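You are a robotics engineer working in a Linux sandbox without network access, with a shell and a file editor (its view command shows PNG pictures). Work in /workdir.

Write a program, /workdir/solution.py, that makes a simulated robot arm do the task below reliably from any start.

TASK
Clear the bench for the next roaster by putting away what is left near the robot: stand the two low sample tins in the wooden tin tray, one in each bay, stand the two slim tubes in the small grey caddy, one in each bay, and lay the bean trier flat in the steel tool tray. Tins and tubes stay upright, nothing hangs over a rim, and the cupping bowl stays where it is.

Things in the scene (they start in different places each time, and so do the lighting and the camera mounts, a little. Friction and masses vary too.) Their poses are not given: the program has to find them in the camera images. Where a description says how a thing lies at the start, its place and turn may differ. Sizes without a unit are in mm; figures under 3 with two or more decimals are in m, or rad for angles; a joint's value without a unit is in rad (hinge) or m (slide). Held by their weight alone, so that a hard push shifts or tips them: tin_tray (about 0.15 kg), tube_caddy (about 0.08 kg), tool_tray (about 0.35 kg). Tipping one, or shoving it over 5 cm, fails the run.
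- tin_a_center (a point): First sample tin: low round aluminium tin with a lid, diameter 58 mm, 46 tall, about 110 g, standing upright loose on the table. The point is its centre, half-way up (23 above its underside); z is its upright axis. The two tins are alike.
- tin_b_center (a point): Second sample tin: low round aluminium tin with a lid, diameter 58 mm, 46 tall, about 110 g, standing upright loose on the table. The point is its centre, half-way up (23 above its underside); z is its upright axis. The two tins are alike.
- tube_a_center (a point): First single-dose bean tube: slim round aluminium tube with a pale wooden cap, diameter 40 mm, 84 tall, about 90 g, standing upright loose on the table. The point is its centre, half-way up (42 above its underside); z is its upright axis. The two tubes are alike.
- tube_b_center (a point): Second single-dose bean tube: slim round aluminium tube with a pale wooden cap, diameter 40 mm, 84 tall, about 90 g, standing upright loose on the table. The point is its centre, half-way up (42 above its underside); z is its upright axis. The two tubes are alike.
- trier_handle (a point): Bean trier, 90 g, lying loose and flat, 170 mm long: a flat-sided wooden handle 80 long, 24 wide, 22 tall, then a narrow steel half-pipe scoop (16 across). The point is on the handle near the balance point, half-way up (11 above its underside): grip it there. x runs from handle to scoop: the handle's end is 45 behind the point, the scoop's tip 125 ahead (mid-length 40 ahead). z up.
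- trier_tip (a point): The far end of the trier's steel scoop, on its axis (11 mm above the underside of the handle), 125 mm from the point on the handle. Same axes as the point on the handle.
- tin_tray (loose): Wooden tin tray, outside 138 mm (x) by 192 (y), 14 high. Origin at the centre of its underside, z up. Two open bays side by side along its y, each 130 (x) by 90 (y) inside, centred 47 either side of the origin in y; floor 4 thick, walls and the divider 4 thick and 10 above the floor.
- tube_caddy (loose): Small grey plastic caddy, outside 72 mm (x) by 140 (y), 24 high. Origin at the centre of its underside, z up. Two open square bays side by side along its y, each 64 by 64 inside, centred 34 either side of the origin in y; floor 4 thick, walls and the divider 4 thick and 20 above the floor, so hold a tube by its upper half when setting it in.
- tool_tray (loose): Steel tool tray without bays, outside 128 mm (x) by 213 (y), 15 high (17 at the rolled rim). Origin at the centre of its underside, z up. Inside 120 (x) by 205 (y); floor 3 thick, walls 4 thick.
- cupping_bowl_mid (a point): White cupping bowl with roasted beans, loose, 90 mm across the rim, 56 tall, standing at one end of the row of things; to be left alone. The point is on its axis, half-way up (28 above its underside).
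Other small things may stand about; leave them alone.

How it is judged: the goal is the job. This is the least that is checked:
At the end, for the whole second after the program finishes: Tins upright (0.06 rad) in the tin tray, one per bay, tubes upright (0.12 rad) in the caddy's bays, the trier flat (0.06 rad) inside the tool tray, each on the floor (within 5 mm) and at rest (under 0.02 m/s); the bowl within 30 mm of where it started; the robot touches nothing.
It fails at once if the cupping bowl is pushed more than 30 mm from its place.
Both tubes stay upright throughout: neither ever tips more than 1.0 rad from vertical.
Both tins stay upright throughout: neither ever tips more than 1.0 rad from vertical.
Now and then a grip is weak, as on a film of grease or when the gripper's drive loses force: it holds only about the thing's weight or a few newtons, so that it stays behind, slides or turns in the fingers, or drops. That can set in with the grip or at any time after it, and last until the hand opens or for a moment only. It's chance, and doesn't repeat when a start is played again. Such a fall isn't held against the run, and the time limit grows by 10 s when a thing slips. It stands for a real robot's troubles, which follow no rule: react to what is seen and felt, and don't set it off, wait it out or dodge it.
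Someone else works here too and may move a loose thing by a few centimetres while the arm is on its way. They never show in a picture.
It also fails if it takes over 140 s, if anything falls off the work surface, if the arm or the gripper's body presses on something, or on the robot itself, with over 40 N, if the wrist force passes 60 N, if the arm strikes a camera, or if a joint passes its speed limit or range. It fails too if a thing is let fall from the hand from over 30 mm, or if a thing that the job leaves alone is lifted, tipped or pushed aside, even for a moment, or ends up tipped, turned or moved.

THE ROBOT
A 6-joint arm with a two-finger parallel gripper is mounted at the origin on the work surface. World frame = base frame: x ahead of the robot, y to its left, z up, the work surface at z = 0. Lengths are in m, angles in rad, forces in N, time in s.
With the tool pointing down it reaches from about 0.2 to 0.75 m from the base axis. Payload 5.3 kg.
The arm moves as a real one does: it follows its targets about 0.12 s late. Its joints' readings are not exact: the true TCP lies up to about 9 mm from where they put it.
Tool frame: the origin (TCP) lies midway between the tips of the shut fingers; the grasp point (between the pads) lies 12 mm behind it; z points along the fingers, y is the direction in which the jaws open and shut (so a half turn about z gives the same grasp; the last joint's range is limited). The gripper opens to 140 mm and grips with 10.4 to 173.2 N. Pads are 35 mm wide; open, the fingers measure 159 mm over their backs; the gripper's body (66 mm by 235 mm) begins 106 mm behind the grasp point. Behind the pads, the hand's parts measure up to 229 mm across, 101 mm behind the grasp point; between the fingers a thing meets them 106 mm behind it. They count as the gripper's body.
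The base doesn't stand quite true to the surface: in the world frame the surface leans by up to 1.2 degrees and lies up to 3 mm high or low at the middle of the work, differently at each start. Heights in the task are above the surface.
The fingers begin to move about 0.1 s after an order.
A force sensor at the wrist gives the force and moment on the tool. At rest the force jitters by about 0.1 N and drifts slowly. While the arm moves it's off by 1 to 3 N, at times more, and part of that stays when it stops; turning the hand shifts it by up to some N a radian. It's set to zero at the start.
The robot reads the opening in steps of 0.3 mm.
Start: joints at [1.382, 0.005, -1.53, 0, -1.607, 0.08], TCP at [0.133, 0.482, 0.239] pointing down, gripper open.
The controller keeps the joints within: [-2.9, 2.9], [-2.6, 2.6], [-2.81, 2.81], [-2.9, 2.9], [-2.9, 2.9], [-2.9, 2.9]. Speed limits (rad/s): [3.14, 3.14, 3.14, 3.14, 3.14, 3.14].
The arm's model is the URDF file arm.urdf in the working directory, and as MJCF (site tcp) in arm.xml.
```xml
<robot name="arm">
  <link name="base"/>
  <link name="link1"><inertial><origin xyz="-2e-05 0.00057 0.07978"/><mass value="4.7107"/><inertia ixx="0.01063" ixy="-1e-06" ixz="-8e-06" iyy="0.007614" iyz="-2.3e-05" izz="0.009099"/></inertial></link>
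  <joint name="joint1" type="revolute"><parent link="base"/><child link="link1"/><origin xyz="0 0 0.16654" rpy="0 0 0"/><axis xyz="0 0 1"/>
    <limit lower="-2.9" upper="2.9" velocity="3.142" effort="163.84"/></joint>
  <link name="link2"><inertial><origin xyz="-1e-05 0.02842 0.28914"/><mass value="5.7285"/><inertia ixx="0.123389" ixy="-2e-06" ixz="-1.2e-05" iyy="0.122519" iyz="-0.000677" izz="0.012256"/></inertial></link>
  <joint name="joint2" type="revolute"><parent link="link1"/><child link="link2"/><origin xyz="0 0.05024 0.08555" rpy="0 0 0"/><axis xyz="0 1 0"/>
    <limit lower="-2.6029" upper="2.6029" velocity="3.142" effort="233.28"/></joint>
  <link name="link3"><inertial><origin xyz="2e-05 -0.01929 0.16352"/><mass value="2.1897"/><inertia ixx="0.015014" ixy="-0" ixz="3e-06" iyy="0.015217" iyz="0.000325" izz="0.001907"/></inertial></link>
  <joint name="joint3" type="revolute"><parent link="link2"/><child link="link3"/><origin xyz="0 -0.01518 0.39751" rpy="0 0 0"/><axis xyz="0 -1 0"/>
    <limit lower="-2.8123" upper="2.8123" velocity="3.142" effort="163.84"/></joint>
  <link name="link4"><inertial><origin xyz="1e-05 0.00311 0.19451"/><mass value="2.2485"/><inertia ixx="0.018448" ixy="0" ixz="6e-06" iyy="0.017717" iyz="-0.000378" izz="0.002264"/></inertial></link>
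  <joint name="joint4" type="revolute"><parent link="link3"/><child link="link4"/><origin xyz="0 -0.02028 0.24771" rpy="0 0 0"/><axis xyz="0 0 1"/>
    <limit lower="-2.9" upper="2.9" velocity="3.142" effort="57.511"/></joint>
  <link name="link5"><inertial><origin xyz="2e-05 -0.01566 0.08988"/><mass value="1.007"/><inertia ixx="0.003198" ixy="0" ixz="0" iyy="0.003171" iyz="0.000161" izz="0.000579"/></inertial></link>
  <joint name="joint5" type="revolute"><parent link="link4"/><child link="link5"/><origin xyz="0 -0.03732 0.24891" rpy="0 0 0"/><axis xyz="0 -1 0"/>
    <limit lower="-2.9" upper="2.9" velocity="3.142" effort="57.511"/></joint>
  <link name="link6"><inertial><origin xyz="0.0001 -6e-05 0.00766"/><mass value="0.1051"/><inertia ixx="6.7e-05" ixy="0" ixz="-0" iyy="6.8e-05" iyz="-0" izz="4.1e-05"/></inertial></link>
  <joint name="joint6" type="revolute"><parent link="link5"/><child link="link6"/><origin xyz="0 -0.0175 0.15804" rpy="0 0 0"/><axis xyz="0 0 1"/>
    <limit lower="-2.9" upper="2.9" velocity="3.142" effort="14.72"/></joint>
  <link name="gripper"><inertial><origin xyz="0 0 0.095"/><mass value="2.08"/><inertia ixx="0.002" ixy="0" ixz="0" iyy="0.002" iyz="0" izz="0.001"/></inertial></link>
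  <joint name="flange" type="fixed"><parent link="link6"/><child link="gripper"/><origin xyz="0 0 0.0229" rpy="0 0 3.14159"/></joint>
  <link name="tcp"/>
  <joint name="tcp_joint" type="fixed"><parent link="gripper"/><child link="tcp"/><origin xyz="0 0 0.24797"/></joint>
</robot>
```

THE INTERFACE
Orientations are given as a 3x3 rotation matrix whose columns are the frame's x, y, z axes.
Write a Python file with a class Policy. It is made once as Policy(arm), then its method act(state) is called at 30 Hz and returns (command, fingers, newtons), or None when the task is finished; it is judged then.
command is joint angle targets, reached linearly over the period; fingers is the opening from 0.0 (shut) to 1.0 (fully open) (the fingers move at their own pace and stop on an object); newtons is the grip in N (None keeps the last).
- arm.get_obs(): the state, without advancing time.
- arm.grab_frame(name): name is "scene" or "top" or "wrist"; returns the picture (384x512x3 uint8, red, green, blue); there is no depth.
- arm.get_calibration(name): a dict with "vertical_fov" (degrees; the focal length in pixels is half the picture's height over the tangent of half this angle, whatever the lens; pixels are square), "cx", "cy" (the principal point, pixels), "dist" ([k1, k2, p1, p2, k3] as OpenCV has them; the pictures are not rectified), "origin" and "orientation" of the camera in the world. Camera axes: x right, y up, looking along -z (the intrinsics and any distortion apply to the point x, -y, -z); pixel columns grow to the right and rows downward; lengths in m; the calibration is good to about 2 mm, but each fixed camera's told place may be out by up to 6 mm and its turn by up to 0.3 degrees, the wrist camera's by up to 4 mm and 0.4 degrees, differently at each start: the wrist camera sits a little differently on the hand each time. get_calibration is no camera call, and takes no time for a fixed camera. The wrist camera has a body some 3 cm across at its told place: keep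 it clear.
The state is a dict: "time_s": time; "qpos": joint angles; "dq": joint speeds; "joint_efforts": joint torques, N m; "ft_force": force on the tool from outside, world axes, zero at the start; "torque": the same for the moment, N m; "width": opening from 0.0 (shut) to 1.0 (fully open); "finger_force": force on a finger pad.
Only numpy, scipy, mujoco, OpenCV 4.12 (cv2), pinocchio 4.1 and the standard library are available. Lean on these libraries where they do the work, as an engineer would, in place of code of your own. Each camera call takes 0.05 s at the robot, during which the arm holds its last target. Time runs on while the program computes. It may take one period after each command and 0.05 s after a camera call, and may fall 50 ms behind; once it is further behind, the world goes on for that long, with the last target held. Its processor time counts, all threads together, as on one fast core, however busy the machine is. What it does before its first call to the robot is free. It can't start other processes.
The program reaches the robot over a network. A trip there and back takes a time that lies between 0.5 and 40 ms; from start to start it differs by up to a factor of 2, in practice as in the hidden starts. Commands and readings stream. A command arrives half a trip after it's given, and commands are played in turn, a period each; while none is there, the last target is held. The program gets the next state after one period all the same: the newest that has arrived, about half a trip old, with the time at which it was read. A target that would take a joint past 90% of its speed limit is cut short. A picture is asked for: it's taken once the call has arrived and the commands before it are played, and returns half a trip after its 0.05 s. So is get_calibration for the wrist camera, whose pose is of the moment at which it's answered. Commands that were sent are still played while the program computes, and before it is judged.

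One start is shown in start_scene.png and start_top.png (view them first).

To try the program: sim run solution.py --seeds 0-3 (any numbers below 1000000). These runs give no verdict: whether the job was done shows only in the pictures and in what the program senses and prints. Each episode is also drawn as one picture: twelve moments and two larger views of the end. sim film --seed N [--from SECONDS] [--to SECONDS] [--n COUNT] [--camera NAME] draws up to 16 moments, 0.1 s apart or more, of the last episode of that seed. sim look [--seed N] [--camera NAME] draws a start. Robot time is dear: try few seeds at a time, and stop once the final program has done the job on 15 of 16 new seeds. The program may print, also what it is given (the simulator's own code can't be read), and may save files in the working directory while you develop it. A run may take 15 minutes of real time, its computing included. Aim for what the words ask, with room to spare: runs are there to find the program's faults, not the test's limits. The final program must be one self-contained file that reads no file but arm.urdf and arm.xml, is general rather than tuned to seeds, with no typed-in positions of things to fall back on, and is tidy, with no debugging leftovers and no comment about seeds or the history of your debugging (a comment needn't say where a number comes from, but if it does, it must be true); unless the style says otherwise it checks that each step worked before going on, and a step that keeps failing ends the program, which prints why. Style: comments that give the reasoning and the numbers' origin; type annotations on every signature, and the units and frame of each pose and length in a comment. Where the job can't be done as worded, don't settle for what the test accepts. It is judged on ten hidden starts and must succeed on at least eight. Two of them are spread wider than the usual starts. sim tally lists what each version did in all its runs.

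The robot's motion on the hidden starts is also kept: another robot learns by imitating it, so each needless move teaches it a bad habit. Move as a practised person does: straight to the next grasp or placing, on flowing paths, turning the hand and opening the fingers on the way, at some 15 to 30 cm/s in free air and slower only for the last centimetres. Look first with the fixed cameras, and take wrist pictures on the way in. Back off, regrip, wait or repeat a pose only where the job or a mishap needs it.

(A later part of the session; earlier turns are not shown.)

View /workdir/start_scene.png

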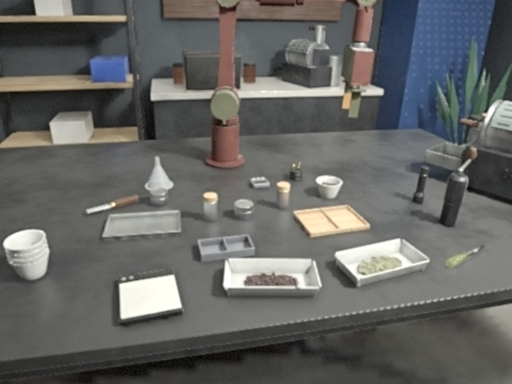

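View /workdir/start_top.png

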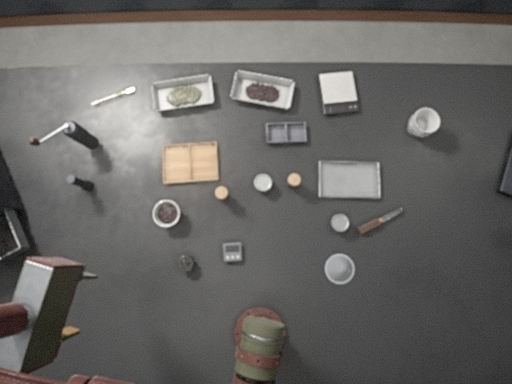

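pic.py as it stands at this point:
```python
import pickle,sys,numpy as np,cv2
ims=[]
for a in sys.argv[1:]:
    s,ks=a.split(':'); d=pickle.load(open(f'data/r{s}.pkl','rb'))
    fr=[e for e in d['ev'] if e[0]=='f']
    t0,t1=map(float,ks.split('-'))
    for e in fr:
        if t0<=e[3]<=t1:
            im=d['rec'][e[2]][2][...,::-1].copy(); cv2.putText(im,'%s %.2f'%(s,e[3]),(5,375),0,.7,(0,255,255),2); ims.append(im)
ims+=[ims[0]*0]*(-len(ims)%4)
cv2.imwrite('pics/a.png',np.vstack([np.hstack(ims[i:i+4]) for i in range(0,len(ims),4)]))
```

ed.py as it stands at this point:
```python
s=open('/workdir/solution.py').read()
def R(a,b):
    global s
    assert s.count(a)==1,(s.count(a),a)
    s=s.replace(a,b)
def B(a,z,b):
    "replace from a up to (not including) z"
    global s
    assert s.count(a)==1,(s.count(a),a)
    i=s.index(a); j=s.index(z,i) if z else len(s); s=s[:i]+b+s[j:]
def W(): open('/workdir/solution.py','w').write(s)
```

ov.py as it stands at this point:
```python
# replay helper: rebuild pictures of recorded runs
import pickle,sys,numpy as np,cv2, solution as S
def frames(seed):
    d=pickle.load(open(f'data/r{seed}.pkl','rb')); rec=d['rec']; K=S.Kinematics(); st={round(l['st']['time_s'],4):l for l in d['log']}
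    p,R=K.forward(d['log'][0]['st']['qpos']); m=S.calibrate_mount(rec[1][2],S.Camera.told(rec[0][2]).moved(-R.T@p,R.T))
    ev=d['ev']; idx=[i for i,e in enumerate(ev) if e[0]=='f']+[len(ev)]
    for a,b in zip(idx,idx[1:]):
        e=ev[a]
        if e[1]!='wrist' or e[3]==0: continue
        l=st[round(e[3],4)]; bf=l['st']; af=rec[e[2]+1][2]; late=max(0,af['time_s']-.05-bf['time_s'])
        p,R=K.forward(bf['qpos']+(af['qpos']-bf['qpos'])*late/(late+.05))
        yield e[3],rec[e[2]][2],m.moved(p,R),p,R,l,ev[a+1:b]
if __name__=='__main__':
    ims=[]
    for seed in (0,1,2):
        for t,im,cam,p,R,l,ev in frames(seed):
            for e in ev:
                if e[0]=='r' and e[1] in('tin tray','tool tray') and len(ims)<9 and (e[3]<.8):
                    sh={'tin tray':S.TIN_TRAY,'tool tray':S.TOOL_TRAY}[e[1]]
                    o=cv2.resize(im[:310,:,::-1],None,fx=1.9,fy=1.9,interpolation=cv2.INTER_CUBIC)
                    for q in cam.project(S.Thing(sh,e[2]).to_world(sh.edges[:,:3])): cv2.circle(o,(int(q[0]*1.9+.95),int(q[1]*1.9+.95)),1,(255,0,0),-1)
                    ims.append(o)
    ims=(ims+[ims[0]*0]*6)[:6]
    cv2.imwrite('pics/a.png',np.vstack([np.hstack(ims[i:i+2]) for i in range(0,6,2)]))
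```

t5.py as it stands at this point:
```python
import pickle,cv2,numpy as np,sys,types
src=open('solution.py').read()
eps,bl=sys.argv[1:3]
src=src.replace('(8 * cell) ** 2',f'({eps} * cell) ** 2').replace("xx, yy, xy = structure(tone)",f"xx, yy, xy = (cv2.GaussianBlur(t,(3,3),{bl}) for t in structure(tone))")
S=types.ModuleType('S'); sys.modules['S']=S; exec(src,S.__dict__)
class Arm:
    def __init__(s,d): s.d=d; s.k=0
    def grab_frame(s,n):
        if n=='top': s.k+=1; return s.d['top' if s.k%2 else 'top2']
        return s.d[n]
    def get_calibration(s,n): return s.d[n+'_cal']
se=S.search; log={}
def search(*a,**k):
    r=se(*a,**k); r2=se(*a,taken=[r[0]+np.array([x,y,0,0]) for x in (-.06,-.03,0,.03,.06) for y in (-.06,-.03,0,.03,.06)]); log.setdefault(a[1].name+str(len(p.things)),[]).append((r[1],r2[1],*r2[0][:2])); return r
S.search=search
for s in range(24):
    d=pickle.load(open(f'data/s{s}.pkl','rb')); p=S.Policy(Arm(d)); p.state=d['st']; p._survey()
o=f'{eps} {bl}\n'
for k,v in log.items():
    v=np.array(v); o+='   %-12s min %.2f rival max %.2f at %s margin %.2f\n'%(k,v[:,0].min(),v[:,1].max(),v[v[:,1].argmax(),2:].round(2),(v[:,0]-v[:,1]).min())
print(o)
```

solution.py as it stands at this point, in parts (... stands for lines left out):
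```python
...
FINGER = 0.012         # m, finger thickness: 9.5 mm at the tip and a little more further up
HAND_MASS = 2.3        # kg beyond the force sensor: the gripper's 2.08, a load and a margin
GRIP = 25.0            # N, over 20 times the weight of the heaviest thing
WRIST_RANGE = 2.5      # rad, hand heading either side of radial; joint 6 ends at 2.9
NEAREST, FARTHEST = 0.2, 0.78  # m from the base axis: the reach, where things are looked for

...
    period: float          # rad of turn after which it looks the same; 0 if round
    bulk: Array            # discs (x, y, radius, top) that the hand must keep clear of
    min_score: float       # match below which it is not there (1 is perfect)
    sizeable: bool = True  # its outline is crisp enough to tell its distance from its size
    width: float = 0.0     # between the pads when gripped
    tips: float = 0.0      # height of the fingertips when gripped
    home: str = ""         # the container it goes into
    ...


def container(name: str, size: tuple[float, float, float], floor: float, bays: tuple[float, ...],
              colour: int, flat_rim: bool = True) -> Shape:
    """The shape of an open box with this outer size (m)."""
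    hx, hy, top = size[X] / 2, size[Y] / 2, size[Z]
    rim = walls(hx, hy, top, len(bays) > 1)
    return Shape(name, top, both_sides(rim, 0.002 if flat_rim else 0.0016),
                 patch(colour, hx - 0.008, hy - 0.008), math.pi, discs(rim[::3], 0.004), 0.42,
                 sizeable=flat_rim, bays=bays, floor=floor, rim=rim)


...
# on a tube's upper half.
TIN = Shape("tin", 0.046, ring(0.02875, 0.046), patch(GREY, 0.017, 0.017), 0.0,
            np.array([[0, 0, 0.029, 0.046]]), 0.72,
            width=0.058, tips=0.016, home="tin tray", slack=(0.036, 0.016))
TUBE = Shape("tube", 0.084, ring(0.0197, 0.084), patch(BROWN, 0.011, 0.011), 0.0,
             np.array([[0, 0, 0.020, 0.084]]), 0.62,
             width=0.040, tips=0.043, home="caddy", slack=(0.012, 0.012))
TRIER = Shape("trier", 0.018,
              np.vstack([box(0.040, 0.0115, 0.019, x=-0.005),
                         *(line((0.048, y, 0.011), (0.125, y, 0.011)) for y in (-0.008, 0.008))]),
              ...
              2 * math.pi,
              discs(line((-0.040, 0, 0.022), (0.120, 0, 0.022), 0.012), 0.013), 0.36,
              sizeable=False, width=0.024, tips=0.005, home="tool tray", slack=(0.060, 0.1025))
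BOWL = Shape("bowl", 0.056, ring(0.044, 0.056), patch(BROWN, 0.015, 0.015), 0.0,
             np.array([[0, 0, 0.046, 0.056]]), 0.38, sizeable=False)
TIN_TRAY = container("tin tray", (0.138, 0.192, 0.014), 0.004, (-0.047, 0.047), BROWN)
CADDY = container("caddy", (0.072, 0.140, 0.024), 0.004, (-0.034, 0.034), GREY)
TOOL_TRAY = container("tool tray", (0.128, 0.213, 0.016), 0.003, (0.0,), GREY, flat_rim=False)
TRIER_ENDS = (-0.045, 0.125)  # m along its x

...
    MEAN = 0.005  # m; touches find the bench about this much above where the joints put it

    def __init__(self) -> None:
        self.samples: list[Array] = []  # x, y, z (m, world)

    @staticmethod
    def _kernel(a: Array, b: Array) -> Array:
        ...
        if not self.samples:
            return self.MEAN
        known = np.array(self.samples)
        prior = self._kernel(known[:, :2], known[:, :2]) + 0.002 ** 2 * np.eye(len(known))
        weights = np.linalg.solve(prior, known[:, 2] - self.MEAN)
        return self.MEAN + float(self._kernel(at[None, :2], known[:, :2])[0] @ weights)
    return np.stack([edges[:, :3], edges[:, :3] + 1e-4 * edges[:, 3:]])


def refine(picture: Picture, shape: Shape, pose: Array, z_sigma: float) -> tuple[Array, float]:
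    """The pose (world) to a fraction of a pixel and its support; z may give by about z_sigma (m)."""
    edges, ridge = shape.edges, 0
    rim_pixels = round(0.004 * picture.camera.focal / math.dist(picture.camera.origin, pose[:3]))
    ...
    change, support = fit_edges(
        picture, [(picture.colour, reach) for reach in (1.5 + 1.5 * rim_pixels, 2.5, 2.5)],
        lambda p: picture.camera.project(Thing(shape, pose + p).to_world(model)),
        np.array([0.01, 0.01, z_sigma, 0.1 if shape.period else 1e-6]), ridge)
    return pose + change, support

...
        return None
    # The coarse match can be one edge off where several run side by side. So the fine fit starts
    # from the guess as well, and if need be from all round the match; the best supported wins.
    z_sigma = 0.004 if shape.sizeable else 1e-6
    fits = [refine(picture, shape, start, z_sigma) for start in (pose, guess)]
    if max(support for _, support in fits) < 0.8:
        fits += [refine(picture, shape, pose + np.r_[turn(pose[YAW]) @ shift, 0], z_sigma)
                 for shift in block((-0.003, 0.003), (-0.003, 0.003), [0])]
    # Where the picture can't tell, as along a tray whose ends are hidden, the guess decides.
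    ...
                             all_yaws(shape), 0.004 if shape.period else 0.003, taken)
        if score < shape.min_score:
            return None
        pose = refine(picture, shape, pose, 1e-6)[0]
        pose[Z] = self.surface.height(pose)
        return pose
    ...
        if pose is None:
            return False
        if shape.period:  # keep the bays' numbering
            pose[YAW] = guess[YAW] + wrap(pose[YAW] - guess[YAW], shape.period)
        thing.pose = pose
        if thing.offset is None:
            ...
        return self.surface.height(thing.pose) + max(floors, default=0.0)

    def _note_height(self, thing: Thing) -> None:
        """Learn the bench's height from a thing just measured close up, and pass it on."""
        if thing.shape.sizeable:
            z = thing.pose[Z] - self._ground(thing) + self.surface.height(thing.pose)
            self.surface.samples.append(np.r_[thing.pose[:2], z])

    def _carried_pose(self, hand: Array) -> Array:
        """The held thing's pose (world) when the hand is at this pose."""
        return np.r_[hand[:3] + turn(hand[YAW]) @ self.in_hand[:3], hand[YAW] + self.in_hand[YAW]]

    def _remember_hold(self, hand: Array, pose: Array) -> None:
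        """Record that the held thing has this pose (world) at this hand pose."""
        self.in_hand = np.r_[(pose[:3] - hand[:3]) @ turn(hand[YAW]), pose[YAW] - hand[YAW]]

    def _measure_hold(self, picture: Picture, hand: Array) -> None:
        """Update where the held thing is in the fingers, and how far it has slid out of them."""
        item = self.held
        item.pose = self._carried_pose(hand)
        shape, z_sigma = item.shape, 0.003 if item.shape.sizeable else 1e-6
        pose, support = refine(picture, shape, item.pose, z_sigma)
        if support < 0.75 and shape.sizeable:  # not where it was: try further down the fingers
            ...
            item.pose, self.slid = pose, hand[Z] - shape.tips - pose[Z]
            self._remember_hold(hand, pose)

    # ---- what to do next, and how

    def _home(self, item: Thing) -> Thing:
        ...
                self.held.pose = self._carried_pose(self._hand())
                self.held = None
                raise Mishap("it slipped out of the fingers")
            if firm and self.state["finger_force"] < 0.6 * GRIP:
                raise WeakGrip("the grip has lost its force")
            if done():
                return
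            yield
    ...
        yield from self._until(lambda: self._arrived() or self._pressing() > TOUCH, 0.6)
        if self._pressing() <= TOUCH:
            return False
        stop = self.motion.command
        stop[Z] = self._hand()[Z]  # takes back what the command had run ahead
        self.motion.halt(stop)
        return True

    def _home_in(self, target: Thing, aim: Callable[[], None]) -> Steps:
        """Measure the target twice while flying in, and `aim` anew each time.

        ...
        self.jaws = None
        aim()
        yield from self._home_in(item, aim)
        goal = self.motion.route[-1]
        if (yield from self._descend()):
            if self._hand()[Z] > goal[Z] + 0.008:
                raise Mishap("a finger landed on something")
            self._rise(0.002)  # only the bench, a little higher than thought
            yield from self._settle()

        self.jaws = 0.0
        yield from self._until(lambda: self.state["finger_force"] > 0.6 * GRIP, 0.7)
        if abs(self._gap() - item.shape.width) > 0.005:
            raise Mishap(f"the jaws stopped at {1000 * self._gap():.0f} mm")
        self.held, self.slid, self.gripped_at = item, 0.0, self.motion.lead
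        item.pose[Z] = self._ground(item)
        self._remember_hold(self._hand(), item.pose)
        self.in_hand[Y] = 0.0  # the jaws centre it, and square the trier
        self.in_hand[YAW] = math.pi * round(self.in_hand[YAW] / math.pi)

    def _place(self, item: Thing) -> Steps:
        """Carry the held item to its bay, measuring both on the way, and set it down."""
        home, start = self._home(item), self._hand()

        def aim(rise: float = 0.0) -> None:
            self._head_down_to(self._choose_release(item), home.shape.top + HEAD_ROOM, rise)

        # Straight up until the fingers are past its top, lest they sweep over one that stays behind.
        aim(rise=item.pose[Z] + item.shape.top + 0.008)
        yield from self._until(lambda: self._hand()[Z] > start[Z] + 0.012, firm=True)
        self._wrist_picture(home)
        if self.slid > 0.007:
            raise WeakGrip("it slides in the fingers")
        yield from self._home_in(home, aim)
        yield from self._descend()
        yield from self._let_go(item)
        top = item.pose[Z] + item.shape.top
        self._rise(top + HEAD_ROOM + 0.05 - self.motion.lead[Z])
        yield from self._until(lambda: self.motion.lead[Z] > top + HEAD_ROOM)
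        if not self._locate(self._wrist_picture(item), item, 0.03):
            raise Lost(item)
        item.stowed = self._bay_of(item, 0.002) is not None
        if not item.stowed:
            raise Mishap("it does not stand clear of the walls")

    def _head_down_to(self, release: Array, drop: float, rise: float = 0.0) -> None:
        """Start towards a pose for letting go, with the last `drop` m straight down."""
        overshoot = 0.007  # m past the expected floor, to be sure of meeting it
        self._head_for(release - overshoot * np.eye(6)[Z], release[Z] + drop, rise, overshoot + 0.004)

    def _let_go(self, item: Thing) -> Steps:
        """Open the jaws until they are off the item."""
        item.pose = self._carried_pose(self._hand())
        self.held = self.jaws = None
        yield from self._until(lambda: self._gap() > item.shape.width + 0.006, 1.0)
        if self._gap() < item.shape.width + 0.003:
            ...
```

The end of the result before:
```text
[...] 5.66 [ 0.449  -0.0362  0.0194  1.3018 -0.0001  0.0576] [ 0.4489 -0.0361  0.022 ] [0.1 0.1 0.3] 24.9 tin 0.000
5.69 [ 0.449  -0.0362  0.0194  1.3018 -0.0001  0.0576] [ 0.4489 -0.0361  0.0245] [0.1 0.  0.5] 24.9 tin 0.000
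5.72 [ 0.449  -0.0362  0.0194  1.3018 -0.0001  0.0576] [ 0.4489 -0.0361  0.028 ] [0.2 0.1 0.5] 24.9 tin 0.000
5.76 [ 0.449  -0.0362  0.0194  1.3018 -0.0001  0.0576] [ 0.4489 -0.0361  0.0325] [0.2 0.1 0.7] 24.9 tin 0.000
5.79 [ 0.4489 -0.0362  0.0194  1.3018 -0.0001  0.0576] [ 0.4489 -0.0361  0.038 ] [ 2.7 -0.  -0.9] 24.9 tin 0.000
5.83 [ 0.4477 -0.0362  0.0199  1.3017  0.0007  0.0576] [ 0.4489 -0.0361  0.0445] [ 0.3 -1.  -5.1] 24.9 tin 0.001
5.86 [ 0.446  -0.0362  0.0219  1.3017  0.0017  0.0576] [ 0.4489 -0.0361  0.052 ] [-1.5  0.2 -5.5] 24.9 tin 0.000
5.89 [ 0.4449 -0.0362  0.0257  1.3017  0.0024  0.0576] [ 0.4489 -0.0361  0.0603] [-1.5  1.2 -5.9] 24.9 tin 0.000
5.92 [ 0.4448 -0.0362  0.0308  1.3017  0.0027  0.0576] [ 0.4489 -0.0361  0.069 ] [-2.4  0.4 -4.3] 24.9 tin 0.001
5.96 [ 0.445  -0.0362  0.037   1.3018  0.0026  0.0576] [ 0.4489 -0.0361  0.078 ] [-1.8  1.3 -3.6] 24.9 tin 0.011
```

```bash
cd /workdir; cat solution.py > probe3.py; cat >> probe3.py <<'E'

_P=Policy
class Policy(_P):
    def _job(s):
        s._survey()
        for k,back in enumerate((0.002,0.0)):
            g=np.array([.30+.03*k,-.52,-0.006,-1.2+.8*k,0,.024]); s._head_for(g,.04,creep=.02)
            t=yield from s._descend()
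            if back: s._rise(back); yield from s._settle()
            s.jaws=.038; f=[]
            for i in range(14):
                yield; f.append('%.0f'%np.linalg.norm(s.state['ft_force']))
            print(back,t,'%.4f'%s._hand()[2],' '.join(f),flush=True); s.jaws=None
            s._rise(.03); yield from s._settle()
E
sim run probe3.py --seeds 12,1 | grep -v drawn; python pic.py 19:8-10.5 24:27-30
```

View /workdir/pics/a.png

```text
seed 12: stopped at 9.26 s: the force at the wrist passed 60 N (9.26 s, 0.35 s of it while the program computed)
  peaks (forces smoothed over 0.04 s; joint_speed as a share of its limit): {'wrist_N': 61.52, 'joint_speed': 0.47}
  printed:
    0.002 True 0.0100 19 19 19 24 20 20 19 20 20 21 20 20 21 21
seed 1: stopped at 9.30 s: the force at the wrist passed 60 N (9.3 s, 0.33 s of it while the program computed)
  peaks (forces smoothed over 0.04 s; joint_speed as a share of its limit): {'wrist_N': 63.06, 'joint_speed': 0.47}
  printed:
    0.002 True 0.0096 22 22 22 22 24 25 26 27 26 28 26 27 27 27
2 run
```

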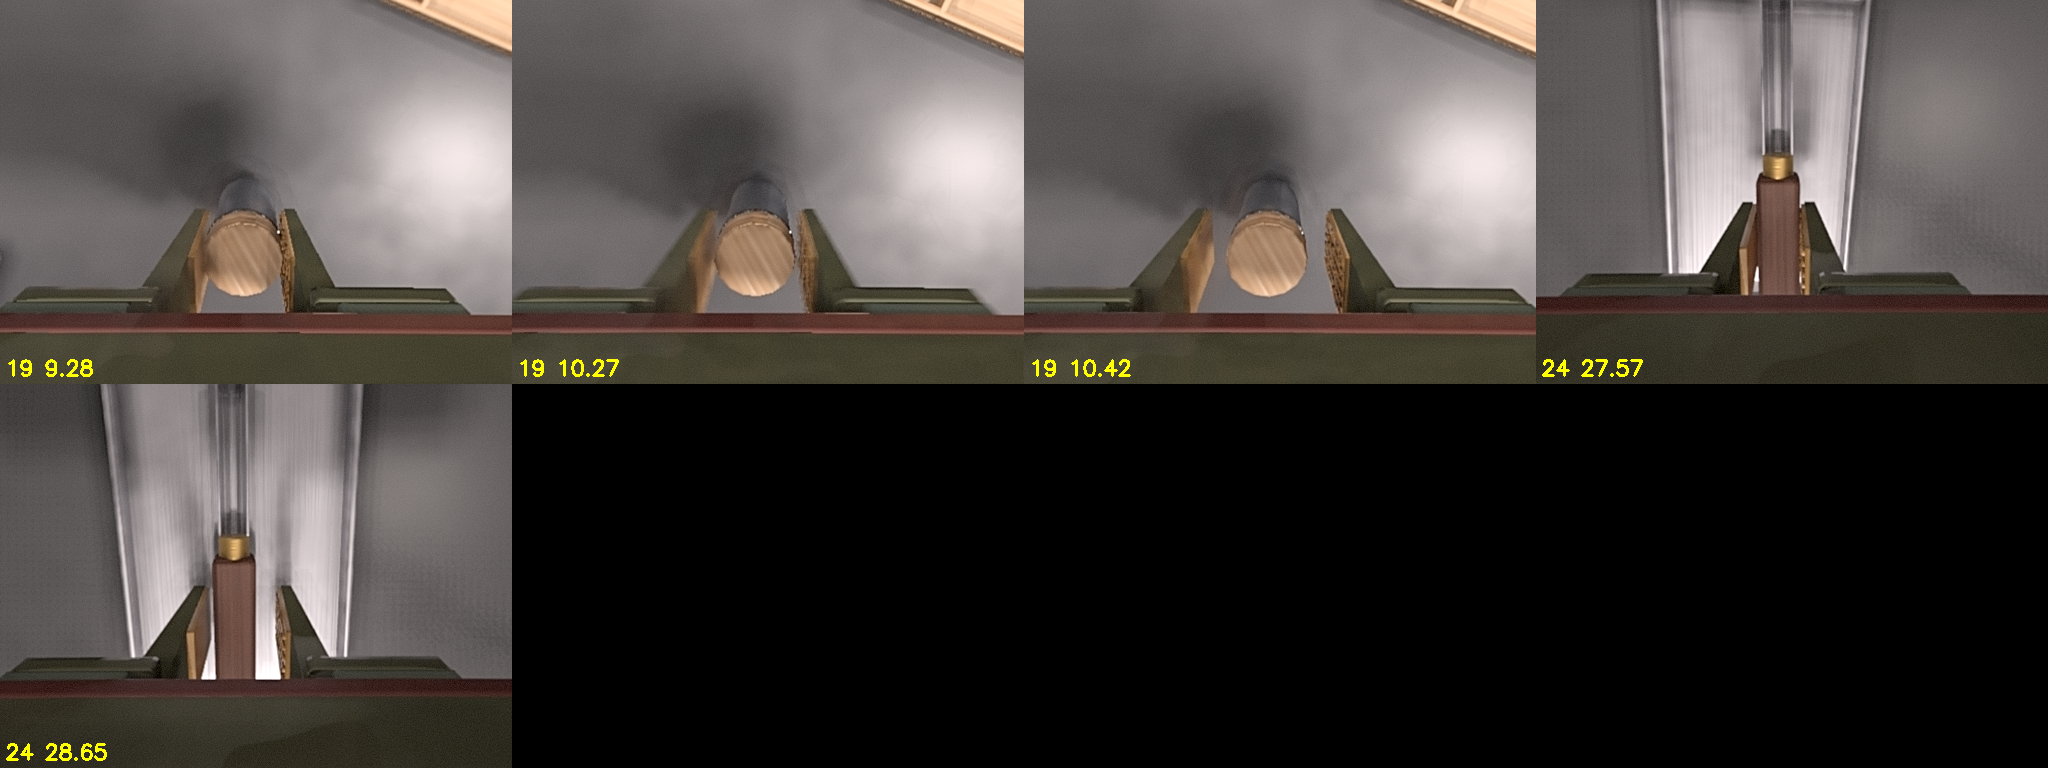

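```bash
cd /workdir; cat solution.py > probe3.py; cat >> probe3.py <<'E'

_P=Policy
class Policy(_P):
    pr=False
    def act(s,st):
        r=super().act(st)
        if s.pr and r is not None and s._hand()[2]<.0125 and s.n%2==0: print('%.2f'%st['time_s'],(1000*(s._hand()[:3]-s.motion.command[:3]*(1,1,0))).round(1),'cmd %.1f'%(1000*s.motion.command[2]),st['ft_force'].round(1),'gap %.0f'%(1000*s._gap()),flush=True)
        s.n=getattr(s,'n',0)+1
        return r
    def _job(s):
        s._survey(); s.pr=True
        g=np.array([.30,-.52,-0.006,-1.2,0,.024]); s._head_for(g,.04,creep=.024)
        t=yield from s._descend(); print('touch')
        for i in range(12): yield
        print('rise'); s._rise(.002)
        for i in range(24): yield
        print('rise'); s._rise(.002)
        for i in range(16): yield
E
sim run probe3.py --seeds 12 | grep -v drawn
```

```text
seed 12: ran (9.12 s, 0.47 s of it while the program computed)
  peaks (forces smoothed over 0.04 s; joint_speed as a share of its limit): {'wrist_N': 17.44, 'joint_speed': 0.28}
  printed:
    6.03 [ 0.1 -0.1 11.3] cmd 8.2 [ 1.1  1.2 -0. ] gap 24
    touch
    6.09 [ 0.1 -0.1  9.9] cmd 9.9 [ 0.7  2.9 13.4] gap 24
    6.16 [ 0.1 -0.1  9.9] cmd 9.9 [-0.6  5.7 17.6] gap 24
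    6.22 [ 0.1 -0.1  9.9] cmd 9.9 [-0.8  5.8 17.1] gap 24
    6.29 [ 0.1 -0.1  9.9] cmd 9.9 [-0.8  5.7 17.1] gap 24
    6.36 [ 0.1 -0.1  9.9] cmd 9.9 [-0.6  5.7 17. ] gap 24
    6.42 [ 0.1 -0.1  9.9] cmd 9.9 [-0.6  5.6 16.9] gap 24
    rise
    6.49 [ 0.1 -0.1  9.9] cmd 10.1 [-0.6  5.7 16.9] gap 24
    6.56 [ 0.1 -0.1  9.9] cmd 11.1 [-0.6  5.6 17. ] gap 24
    6.62 [ 0.1 -0.1  9.9] cmd 11.9 [-0.6  5.6 16.8] gap 24
    6.69 [ 0.1 -0.1  9.9] cmd 11.9 [-0.5  5.6 17. ] gap 24
    6.76 [ 0.1 -0.1  9.9] cmd 11.9 [-0.7  5.7 17. ] gap 24
    6.83 [ 0.1 -0.1  9.9] cmd 11.9 [-0.7  5.7 16.9] gap 24
    6.89 [ 0.1 -0.1  9.9] cmd 11.9 [-0.5  5.6 16.9] gap 24
    6.96 [ 0.1 -0.1  9.9] cmd 11.9 [-0.6  5.7 17. ] gap 24
    7.03 [ 0.1 -0.1  9.9] cmd 11.9 [-0.7  5.7 17. ] gap 24
    7.09 [ 0.1 -0.1  9.9] cmd 11.9 [-0.5  5.7 17. ] gap 24
    7.16 [ 0.1 -0.1  9.9] cmd 11.9 [-0.6  5.7 16.9] gap 24
    7.22 [ 0.1 -0.1  9.9] cmd 11.9 [-0.5  5.6 17. ] gap 24
    rise
    7.29 [ 0.1 -0.1  9.9] cmd 12.1 [-0.6  5.7 16.9] gap 24
    7.36 [ 0.1 -0.1  9.9] cmd 13.1 [-0.7  5.7 17. ] gap 24
    7.42 [ 0.1 -0.1  9.9] cmd 13.9 [-0.7  5.7 17. ] gap 24
    7.49 [ 0.1 -0.1  9.9] cmd 13.9 [-0.7  5.6 17. ] gap 24
    7.56 [ 0.1 -0.1  9.9] cmd 13.9 [-0.6  5.7 16.9] gap 24
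    7.62 [ 0.1 -0.1  9.9] cmd 13.9 [-0.5  5.7 16.9] gap 24
    7.69 [ 0.1 -0.1  9.9] cmd 13.9 [-0.6  5.5 17. ] gap 24
    7.76 [ 0.1 -0.1  9.9] cmd 13.9 [-0.6  5.7 17. ] gap 24
1 run
```

```bash
cd /workdir; python - <<'E'
from ed import *
B('TRIER = Shape(','BOWL = Shape','''# The trier's outline: the handle, the scoop's sides, and closely sampled cross edges (handle's
# ends, brass ferrule, tip), since they alone fix it lengthwise.
TRIER = Shape("trier", 0.018,
              np.vstack([*(line((-0.044, y, 0.019), (0.034, y, 0.019)) for y in (-0.0115, 0.0115)),
                         *(line((0.048, y, 0.011), (0.122, y, 0.011)) for y in (-0.008, 0.008)),
                         *(line((x, -half, z), (x, half, z), 0.0015) for x, half, z in (
                             (-0.045, 0.009, 0.020), (0.035, 0.009, 0.020),
                             (0.047, 0.005, 0.017), (0.125, 0.005, 0.011)))]),
              np.vstack([patch(BROWN, 0.042, 0.005), patch(GREY, 0.03, 0.004, 0.083, n=5),
                         patch(GREY, 0.003, 0.006, -0.054, n=3),
                         *(patch(GREY, 0.036, 0.002, y=y, n=4) for y in (-0.026, 0.026))]),
              2 * math.pi, discs(line((-0.040, 0, 0.022), (0.120, 0, 0.022), 0.012), 0.013), 0.36,
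              width=0.024, tips=0.006, home="tool tray", slack=(0.048, 0.1025))
''')
R("    sizeable: bool = True  # its outline is crisp enough to tell its distance from its size\n","    ranging: float = 0.0   # how well its size in a wrist picture tells its height; 0: not at all\n")
R("colour: int, flat_rim: bool = True)","colour: int, ranging: float)")
R("both_sides(rim, 0.002 if flat_rim else 0.0016)","both_sides(rim, 0.002)")
R("sizeable=flat_rim,","ranging=ranging,")
R("(-0.047, 0.047), BROWN)","(-0.047, 0.047), BROWN, 0.005)")
R("(-0.034, 0.034), GREY)","(-0.034, 0.034), GREY, 0.004)")
R("GREY, flat_rim=False)","GREY, 0.0)")
R("width=0.058, tips=0.016,","ranging=0.0015, width=0.058, tips=0.020,")
R("width=0.040, tips=0.043,","ranging=0.0025, width=0.040, tips=0.043,")
R("0.38, sizeable=False)","0.38)")
R("# x, y, z (m, world)\n","# x, y, z (m, world) and the likely error of z\n")
R("0.002 ** 2 * np.eye(len(known))","np.diag(known[:, 3] ** 2)")
R('''def refine(picture: Picture, shape: Shape, pose: Array, z_sigma: float) -> tuple[Array, float]:
    """The pose (world) to a fraction of a pixel and its support; z may give by about z_sigma (m)."""''','''def refine(picture: Picture, shape: Shape, pose: Array, z_give: float = 0.0,
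           xy_give: float = 0.01) -> tuple[Array, float]:
    """The pose (world) to a fraction of a pixel, and its support.

    The gives (m) say how far off the starting pose may be in height and in plan.
    """''')
R("np.array([0.01, 0.01, z_sigma, 0.1 if shape.period else 1e-6])","np.array([xy_give, xy_give, z_give, 10 * xy_give * bool(shape.period)]) + 1e-6")
R("z_sigma = 0.004 if shape.sizeable else 1e-6\n    fits = [refine(picture, shape, start, z_sigma)","z_give = 0.004 if shape.ranging else 0.0\n    fits = [refine(picture, shape, start, z_give)")
R("@ shift, 0], z_sigma)","@ shift, 0], z_give)")
R("refine(picture, shape, pose, 1e-6)[0]","refine(picture, shape, pose)[0]")
R('''        """Learn the bench's height from a thing just measured close up, and pass it on."""
        if thing.shape.sizeable:''','''        """Learn the bench's height from a thing just measured close up."""
        if thing.shape.ranging:''')
R("np.r_[thing.pose[:2], z])","np.r_[thing.pose[:2], z, thing.shape.ranging])")
B("        shape, z_sigma = item.shape","    # ---- what to do next",'''        # It can only slide along the fingers. A slide must fit clearly better than none.
        pose, support = refine(picture, item.shape, item.pose, 0.002, 0.0005)
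        if support < 0.8:
            lower = [refine(picture, item.shape, item.pose - drop * np.eye(4)[Z], 0.002, 0.0005)
                     for drop in np.arange(0.005, item.shape.top - item.shape.tips, 0.004)]
            pose, support = max([(pose, support + 0.15), *lower], key=lambda fit: fit[1])
        if support > 0.7:
            self.slid += item.pose[Z] - pose[Z]
            self.in_hand[Z] += pose[Z] - item.pose[Z]
            item.pose = pose

''')
B("    def _remember_hold","    def _measure_hold","")
B("        goal = self.motion.route[-1]\n        if (yield","        self.in_hand[Y] = 0.0",'''        goal = self.motion.route[-1]
        if (yield from self._descend()):
            if self._hand()[Z] > goal[Z] + 0.008:
                raise Mishap("a finger landed on something")
            yield from self._ease_off()  # only the bench, a little higher than thought
        yield from self._grip(item)

    def _grip(self, item: Thing) -> Steps:
        """Close the jaws on the item, and record where it sits between them."""
        self.jaws = 0.0
        yield
        # The fingers take 0.1 s to start, which leaves time for a picture.
        item.pose[Z] = self._ground(item)
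        pose, support = refine(self._wrist_picture(item), item.shape, item.pose, xy_give=0.003)
        if support > 0.6:
            item.pose = pose
        yield from self._until(lambda: self.state["finger_force"] > FIRM, 0.6)
        if abs(self._gap() - item.shape.width) > 0.005:
            raise Mishap(f"the jaws stopped at {1000 * self._gap():.0f} mm")
        self.held, self.slid, self.gripped_at = item, 0.0, self.motion.lead
        hand = self._hand()
        self.in_hand = np.r_[(item.pose[:3] - hand[:3]) @ turn(hand[YAW]), item.pose[YAW] - hand[YAW]]
''')
R('''< 0.6 * GRIP:
                raise WeakGrip''','''< FIRM:
                raise WeakGrip''')
R("WRIST_RANGE = ","FIRM = 0.6 * GRIP      # N on a pad, below which the grip counts as weak\nWRIST_RANGE = ")
R('''    def _home_in(''','''    def _ease_off(self) -> Steps:
        """Take the load off the fingertips: moving the jaws while they press would wedge them.

        The joints stick for the first 5 mm or so of a reversal, so this goes by force.
        """
        loaded = self.lifts[-1]
        self._rise(0.012, creep=0.012)
        yield from self._until(lambda: self.lifts[-1] < min(loaded - 3, self.unloaded + 2.5), 1.0)
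        self._stop_here()

    def _stop_here(self) -> None:
        """Stop at the height that the arm has, taking back what the command has run ahead."""
        stop = self.motion.command
        stop[Z] = self._hand()[Z]
        self.motion.halt(stop)

    def _home_in(''')
R('''        stop = self.motion.command
        stop[Z] = self._hand()[Z]  # takes back what the command had run ahead
        self.motion.halt(stop)
''','''        self._stop_here()
''')
R('''        loaded = self.lifts[-1]
        self._rise(0.012, creep=0.012)
        yield from self._until(lambda: self.lifts[-1] < min(loaded - 3, self.unloaded + 2.5), 1.0)
''','''        free = np.median(self.lifts)
        self._rise(0.014, creep=0.009)
        yield from self._until(lambda: self.lifts[-1] < free + 2.5, 1.0)
''')
R('''        yield from self._descend()
        yield from self._let_go(item)
        top''','''        yield from self._land(item)
        top''')
R('''        yield from self._descend()
        yield from self._let_go(item)

''','''        yield from self._land(item)

''')
R("        if self.slid > 0.007:","        if self.slid > 0.008:")
R("        self._wrist_picture(home)\n","        picture = self._wrist_picture(home)\n")
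R('''            raise WeakGrip("it slides in the fingers")
''','''            raise WeakGrip("it slides in the fingers")
        if picture.share_shown(home) > 0.6 and self._locate(picture, home):
            aim(clear)
''')
R("        aim(rise=item.pose[Z] + item.shape.top + 0.008)\n","        clear = item.pose[Z] + item.shape.top + 0.008\n        aim(clear)\n")
R('''            raise Lost(item)
''','''            raise Lost(item)
        self._note_height(item)
''')
B("        overshoot = 0.007 ","        item.pose = self._carried_pose(self._hand())\n        self.held = self.jaws",'''        # Past the expected floor, to be sure of meeting it, but not as far as the fingertips.
        overshoot = min(0.006, 0.6 * self.held.shape.tips)
        self._head_for(release - overshoot * np.eye(6)[Z], release[Z] + drop, rise, overshoot + 0.005)

    def _land(self, item: Thing) -> Steps:
        """Finish the descent until the item stands, and open the jaws until they are off it."""
        lowest = self.motion.route[-1, Z]
        if (yield from self._descend()) and item.shape is TRIER:
            # In a weak grip the trier slides up, and it is the fingertips that meet the floor.
            if self.state["finger_force"] < FIRM or self._hand()[Z] < lowest + 0.002:
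                yield from self._ease_off()
''')
R("pose[YAW] = guess[YAW] + wrap(pose[YAW] - guess[YAW], shape.period)","pose[YAW] = guess[YAW] + wrap(pose[YAW] - guess[YAW], shape.period)")
W()
E
cat > t8.py <<'E'
import solution as S,numpy as np,cv2,pickle
from ov import frames
ims=[]; rng=np.random.default_rng(1)
for seed in (0,1,2,3,4,5,6,7,9,10,11,13,14,15,16,17,18,19,20,21,22,23,24,25):
    o=''
    for t,im,cam,p,R,l,ev in frames(seed):
        e=[x for x in ev if x[:2]==('r','trier')]
        if not e or l['held']: continue
        g=max(e,key=lambda x:x[3])[2]; pic=S.Picture(im,cam)
        for so in S.hand_solids(l['hand'][5],max(0,g[2]+.018-p[2])): pic.hide(so@R.T+p,2)
        rs=[S.locate(pic,S.TRIER,g+np.r_[S.turn(g[3])@(dx,.003,0),.03],.06,g[3]+.03+np.radians(np.arange(-14,15,2)),[]) for dx in (-.012,0,.012)]
        o+='  | '+' '.join('none' if r is None else '%.0f'%(1000*S.Thing(S.TRIER,g).to_own(r[:3])[0]) for r in rs)+' s%.2f'%S.refine(pic,S.TRIER,g if rs[1] is None else rs[1])[1]
        if rs[1] is not None and seed in (5,11,19,24):
            k=cv2.resize(im[:320,130:390,::-1],None,fx=2,fy=2,interpolation=cv2.INTER_CUBIC)
            for q in cam.project(S.Thing(S.TRIER,rs[1]).to_world(S.TRIER.edges[:,:3])): cv2.circle(k,(int((q[0]-130)*2+1),int(q[1]*2+1)),1,(255,0,0),-1)
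            ims.append(k)
    print(seed,o)
ims=(ims+[ims[0]*0]*8)[:8]; cv2.imwrite('pics/a.png',np.vstack([np.hstack(ims[:4]),np.hstack(ims[4:])]))
E
export OMP_NUM_THREADS=1; python t8.py; sed -i "s/^src=src.replace.*//" t5.py; python t5.py a b
```

View /workdir/pics/a.png

```text
0   | 3 3 3 s0.83  | -1 1 1 s0.72
1   | -1 3 1 s0.80  | 2 2 2 s0.77  | -2 -2 -2 s0.74
2   | -0 -0 -0 s0.98  | 1 1 1 s0.80  | -2 -0 8 s0.92
3   | 1 1 1 s0.72  | 0 0 0 s0.84  | -1 -0 -1 s0.82
4   | 0 0 0 s0.81  | -0 -0 -0 s0.90  | 1 1 -2 s0.92
5   | -8 -1 11 s0.92  | -13 0 0 s0.83  | -10 -10 2 s0.86
6   | 1 1 1 s0.70  | -0 0 0 s0.67  | -0 -0 -0 s0.98
7   | -15 -14 -15 s0.68  | 1 -0 12 s0.68  | -1 1 0 s0.68
9   | -0 -0 -0 s0.87  | 0 0 11 s0.76  | -0 -1 -1 s0.61
10   | -13 -13 -13 s0.92  | 3 3 3 s0.81  | 0 0 0 s0.89
11   | -1 -1 -0 s0.70  | 1 1 1 s0.66  | 1 1 1 s0.70
13   | 0 0 0 s0.80  | 0 -1 -1 s0.89
14   | -0 -0 -0 s0.77  | -0 -1 -1 s0.71
15   | 1 1 1 s0.74  | -1 -1 none s0.55  | 1 1 1 s0.71
16   | 1 1 1 s0.70  | 1 1 -1 s0.77
17   | 1 -0 1 s0.74  | 2 2 2 s0.79
18   | 1 1 1 s0.75  | 3 3 1 s0.87
19   | -0 -0 0 s0.70  | -0 -0 -0 s0.80
20   | 2 2 2 s0.85  | 0 0 0 s0.79  | 1 1 1 s0.83
21   | 0 0 0 s0.74  | -0 -0 -0 s0.78  | -0 -0 -0 s1.00
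22   | -0 -0 -0 s0.76  | 1 1 1 s0.82
23   | -0 -0 11 s0.63  | -0 -0 -0 s0.71  | -0 -0 -0 s0.96
24   | -12 0 0 s0.87  | 1 1 1 s0.78  | -13 1 0 s0.55
25   | -0 -0 -0 s0.83  | 0 0 1 s0.86
Traceback (most recent call last):
  File "/workdir/t5.py", line 17, in <module>
    d=pickle.load(open(f'data/s{s}.pkl','rb')); p=S.Policy(Arm(d)); p.state=d['st']; p._survey()
                                                                                     ~~~~~~~~~^^
  File "<string>", line 815, in _survey
  File "<string>", line 837, in _find_anywhere
  File "/workdir/t5.py", line 14, in search
    r=se(*a,**k); r2=se(*a,taken=[r[0]+np.array([x,y,0,0]) for x in (-.06,-.03,0,.03,.06) for y in (-.06,-.03,0,.03,.06)]); log.setdefault(a[1].name+str(len(p.things)),[]).append((r[1],r2[1],*r2[0][:2])); return r
                     ~~^^^^^^^^^^^^^^^^^^^^^^^^^^^^^^^^^^^^^^^^^^^^^^^^^^^^^^^^^^^^^^^^^^^^^^^^^^^^^^^^^^^^^^^^^^^^^^^^^^^
TypeError: search() got multiple values for argument 'taken'
```

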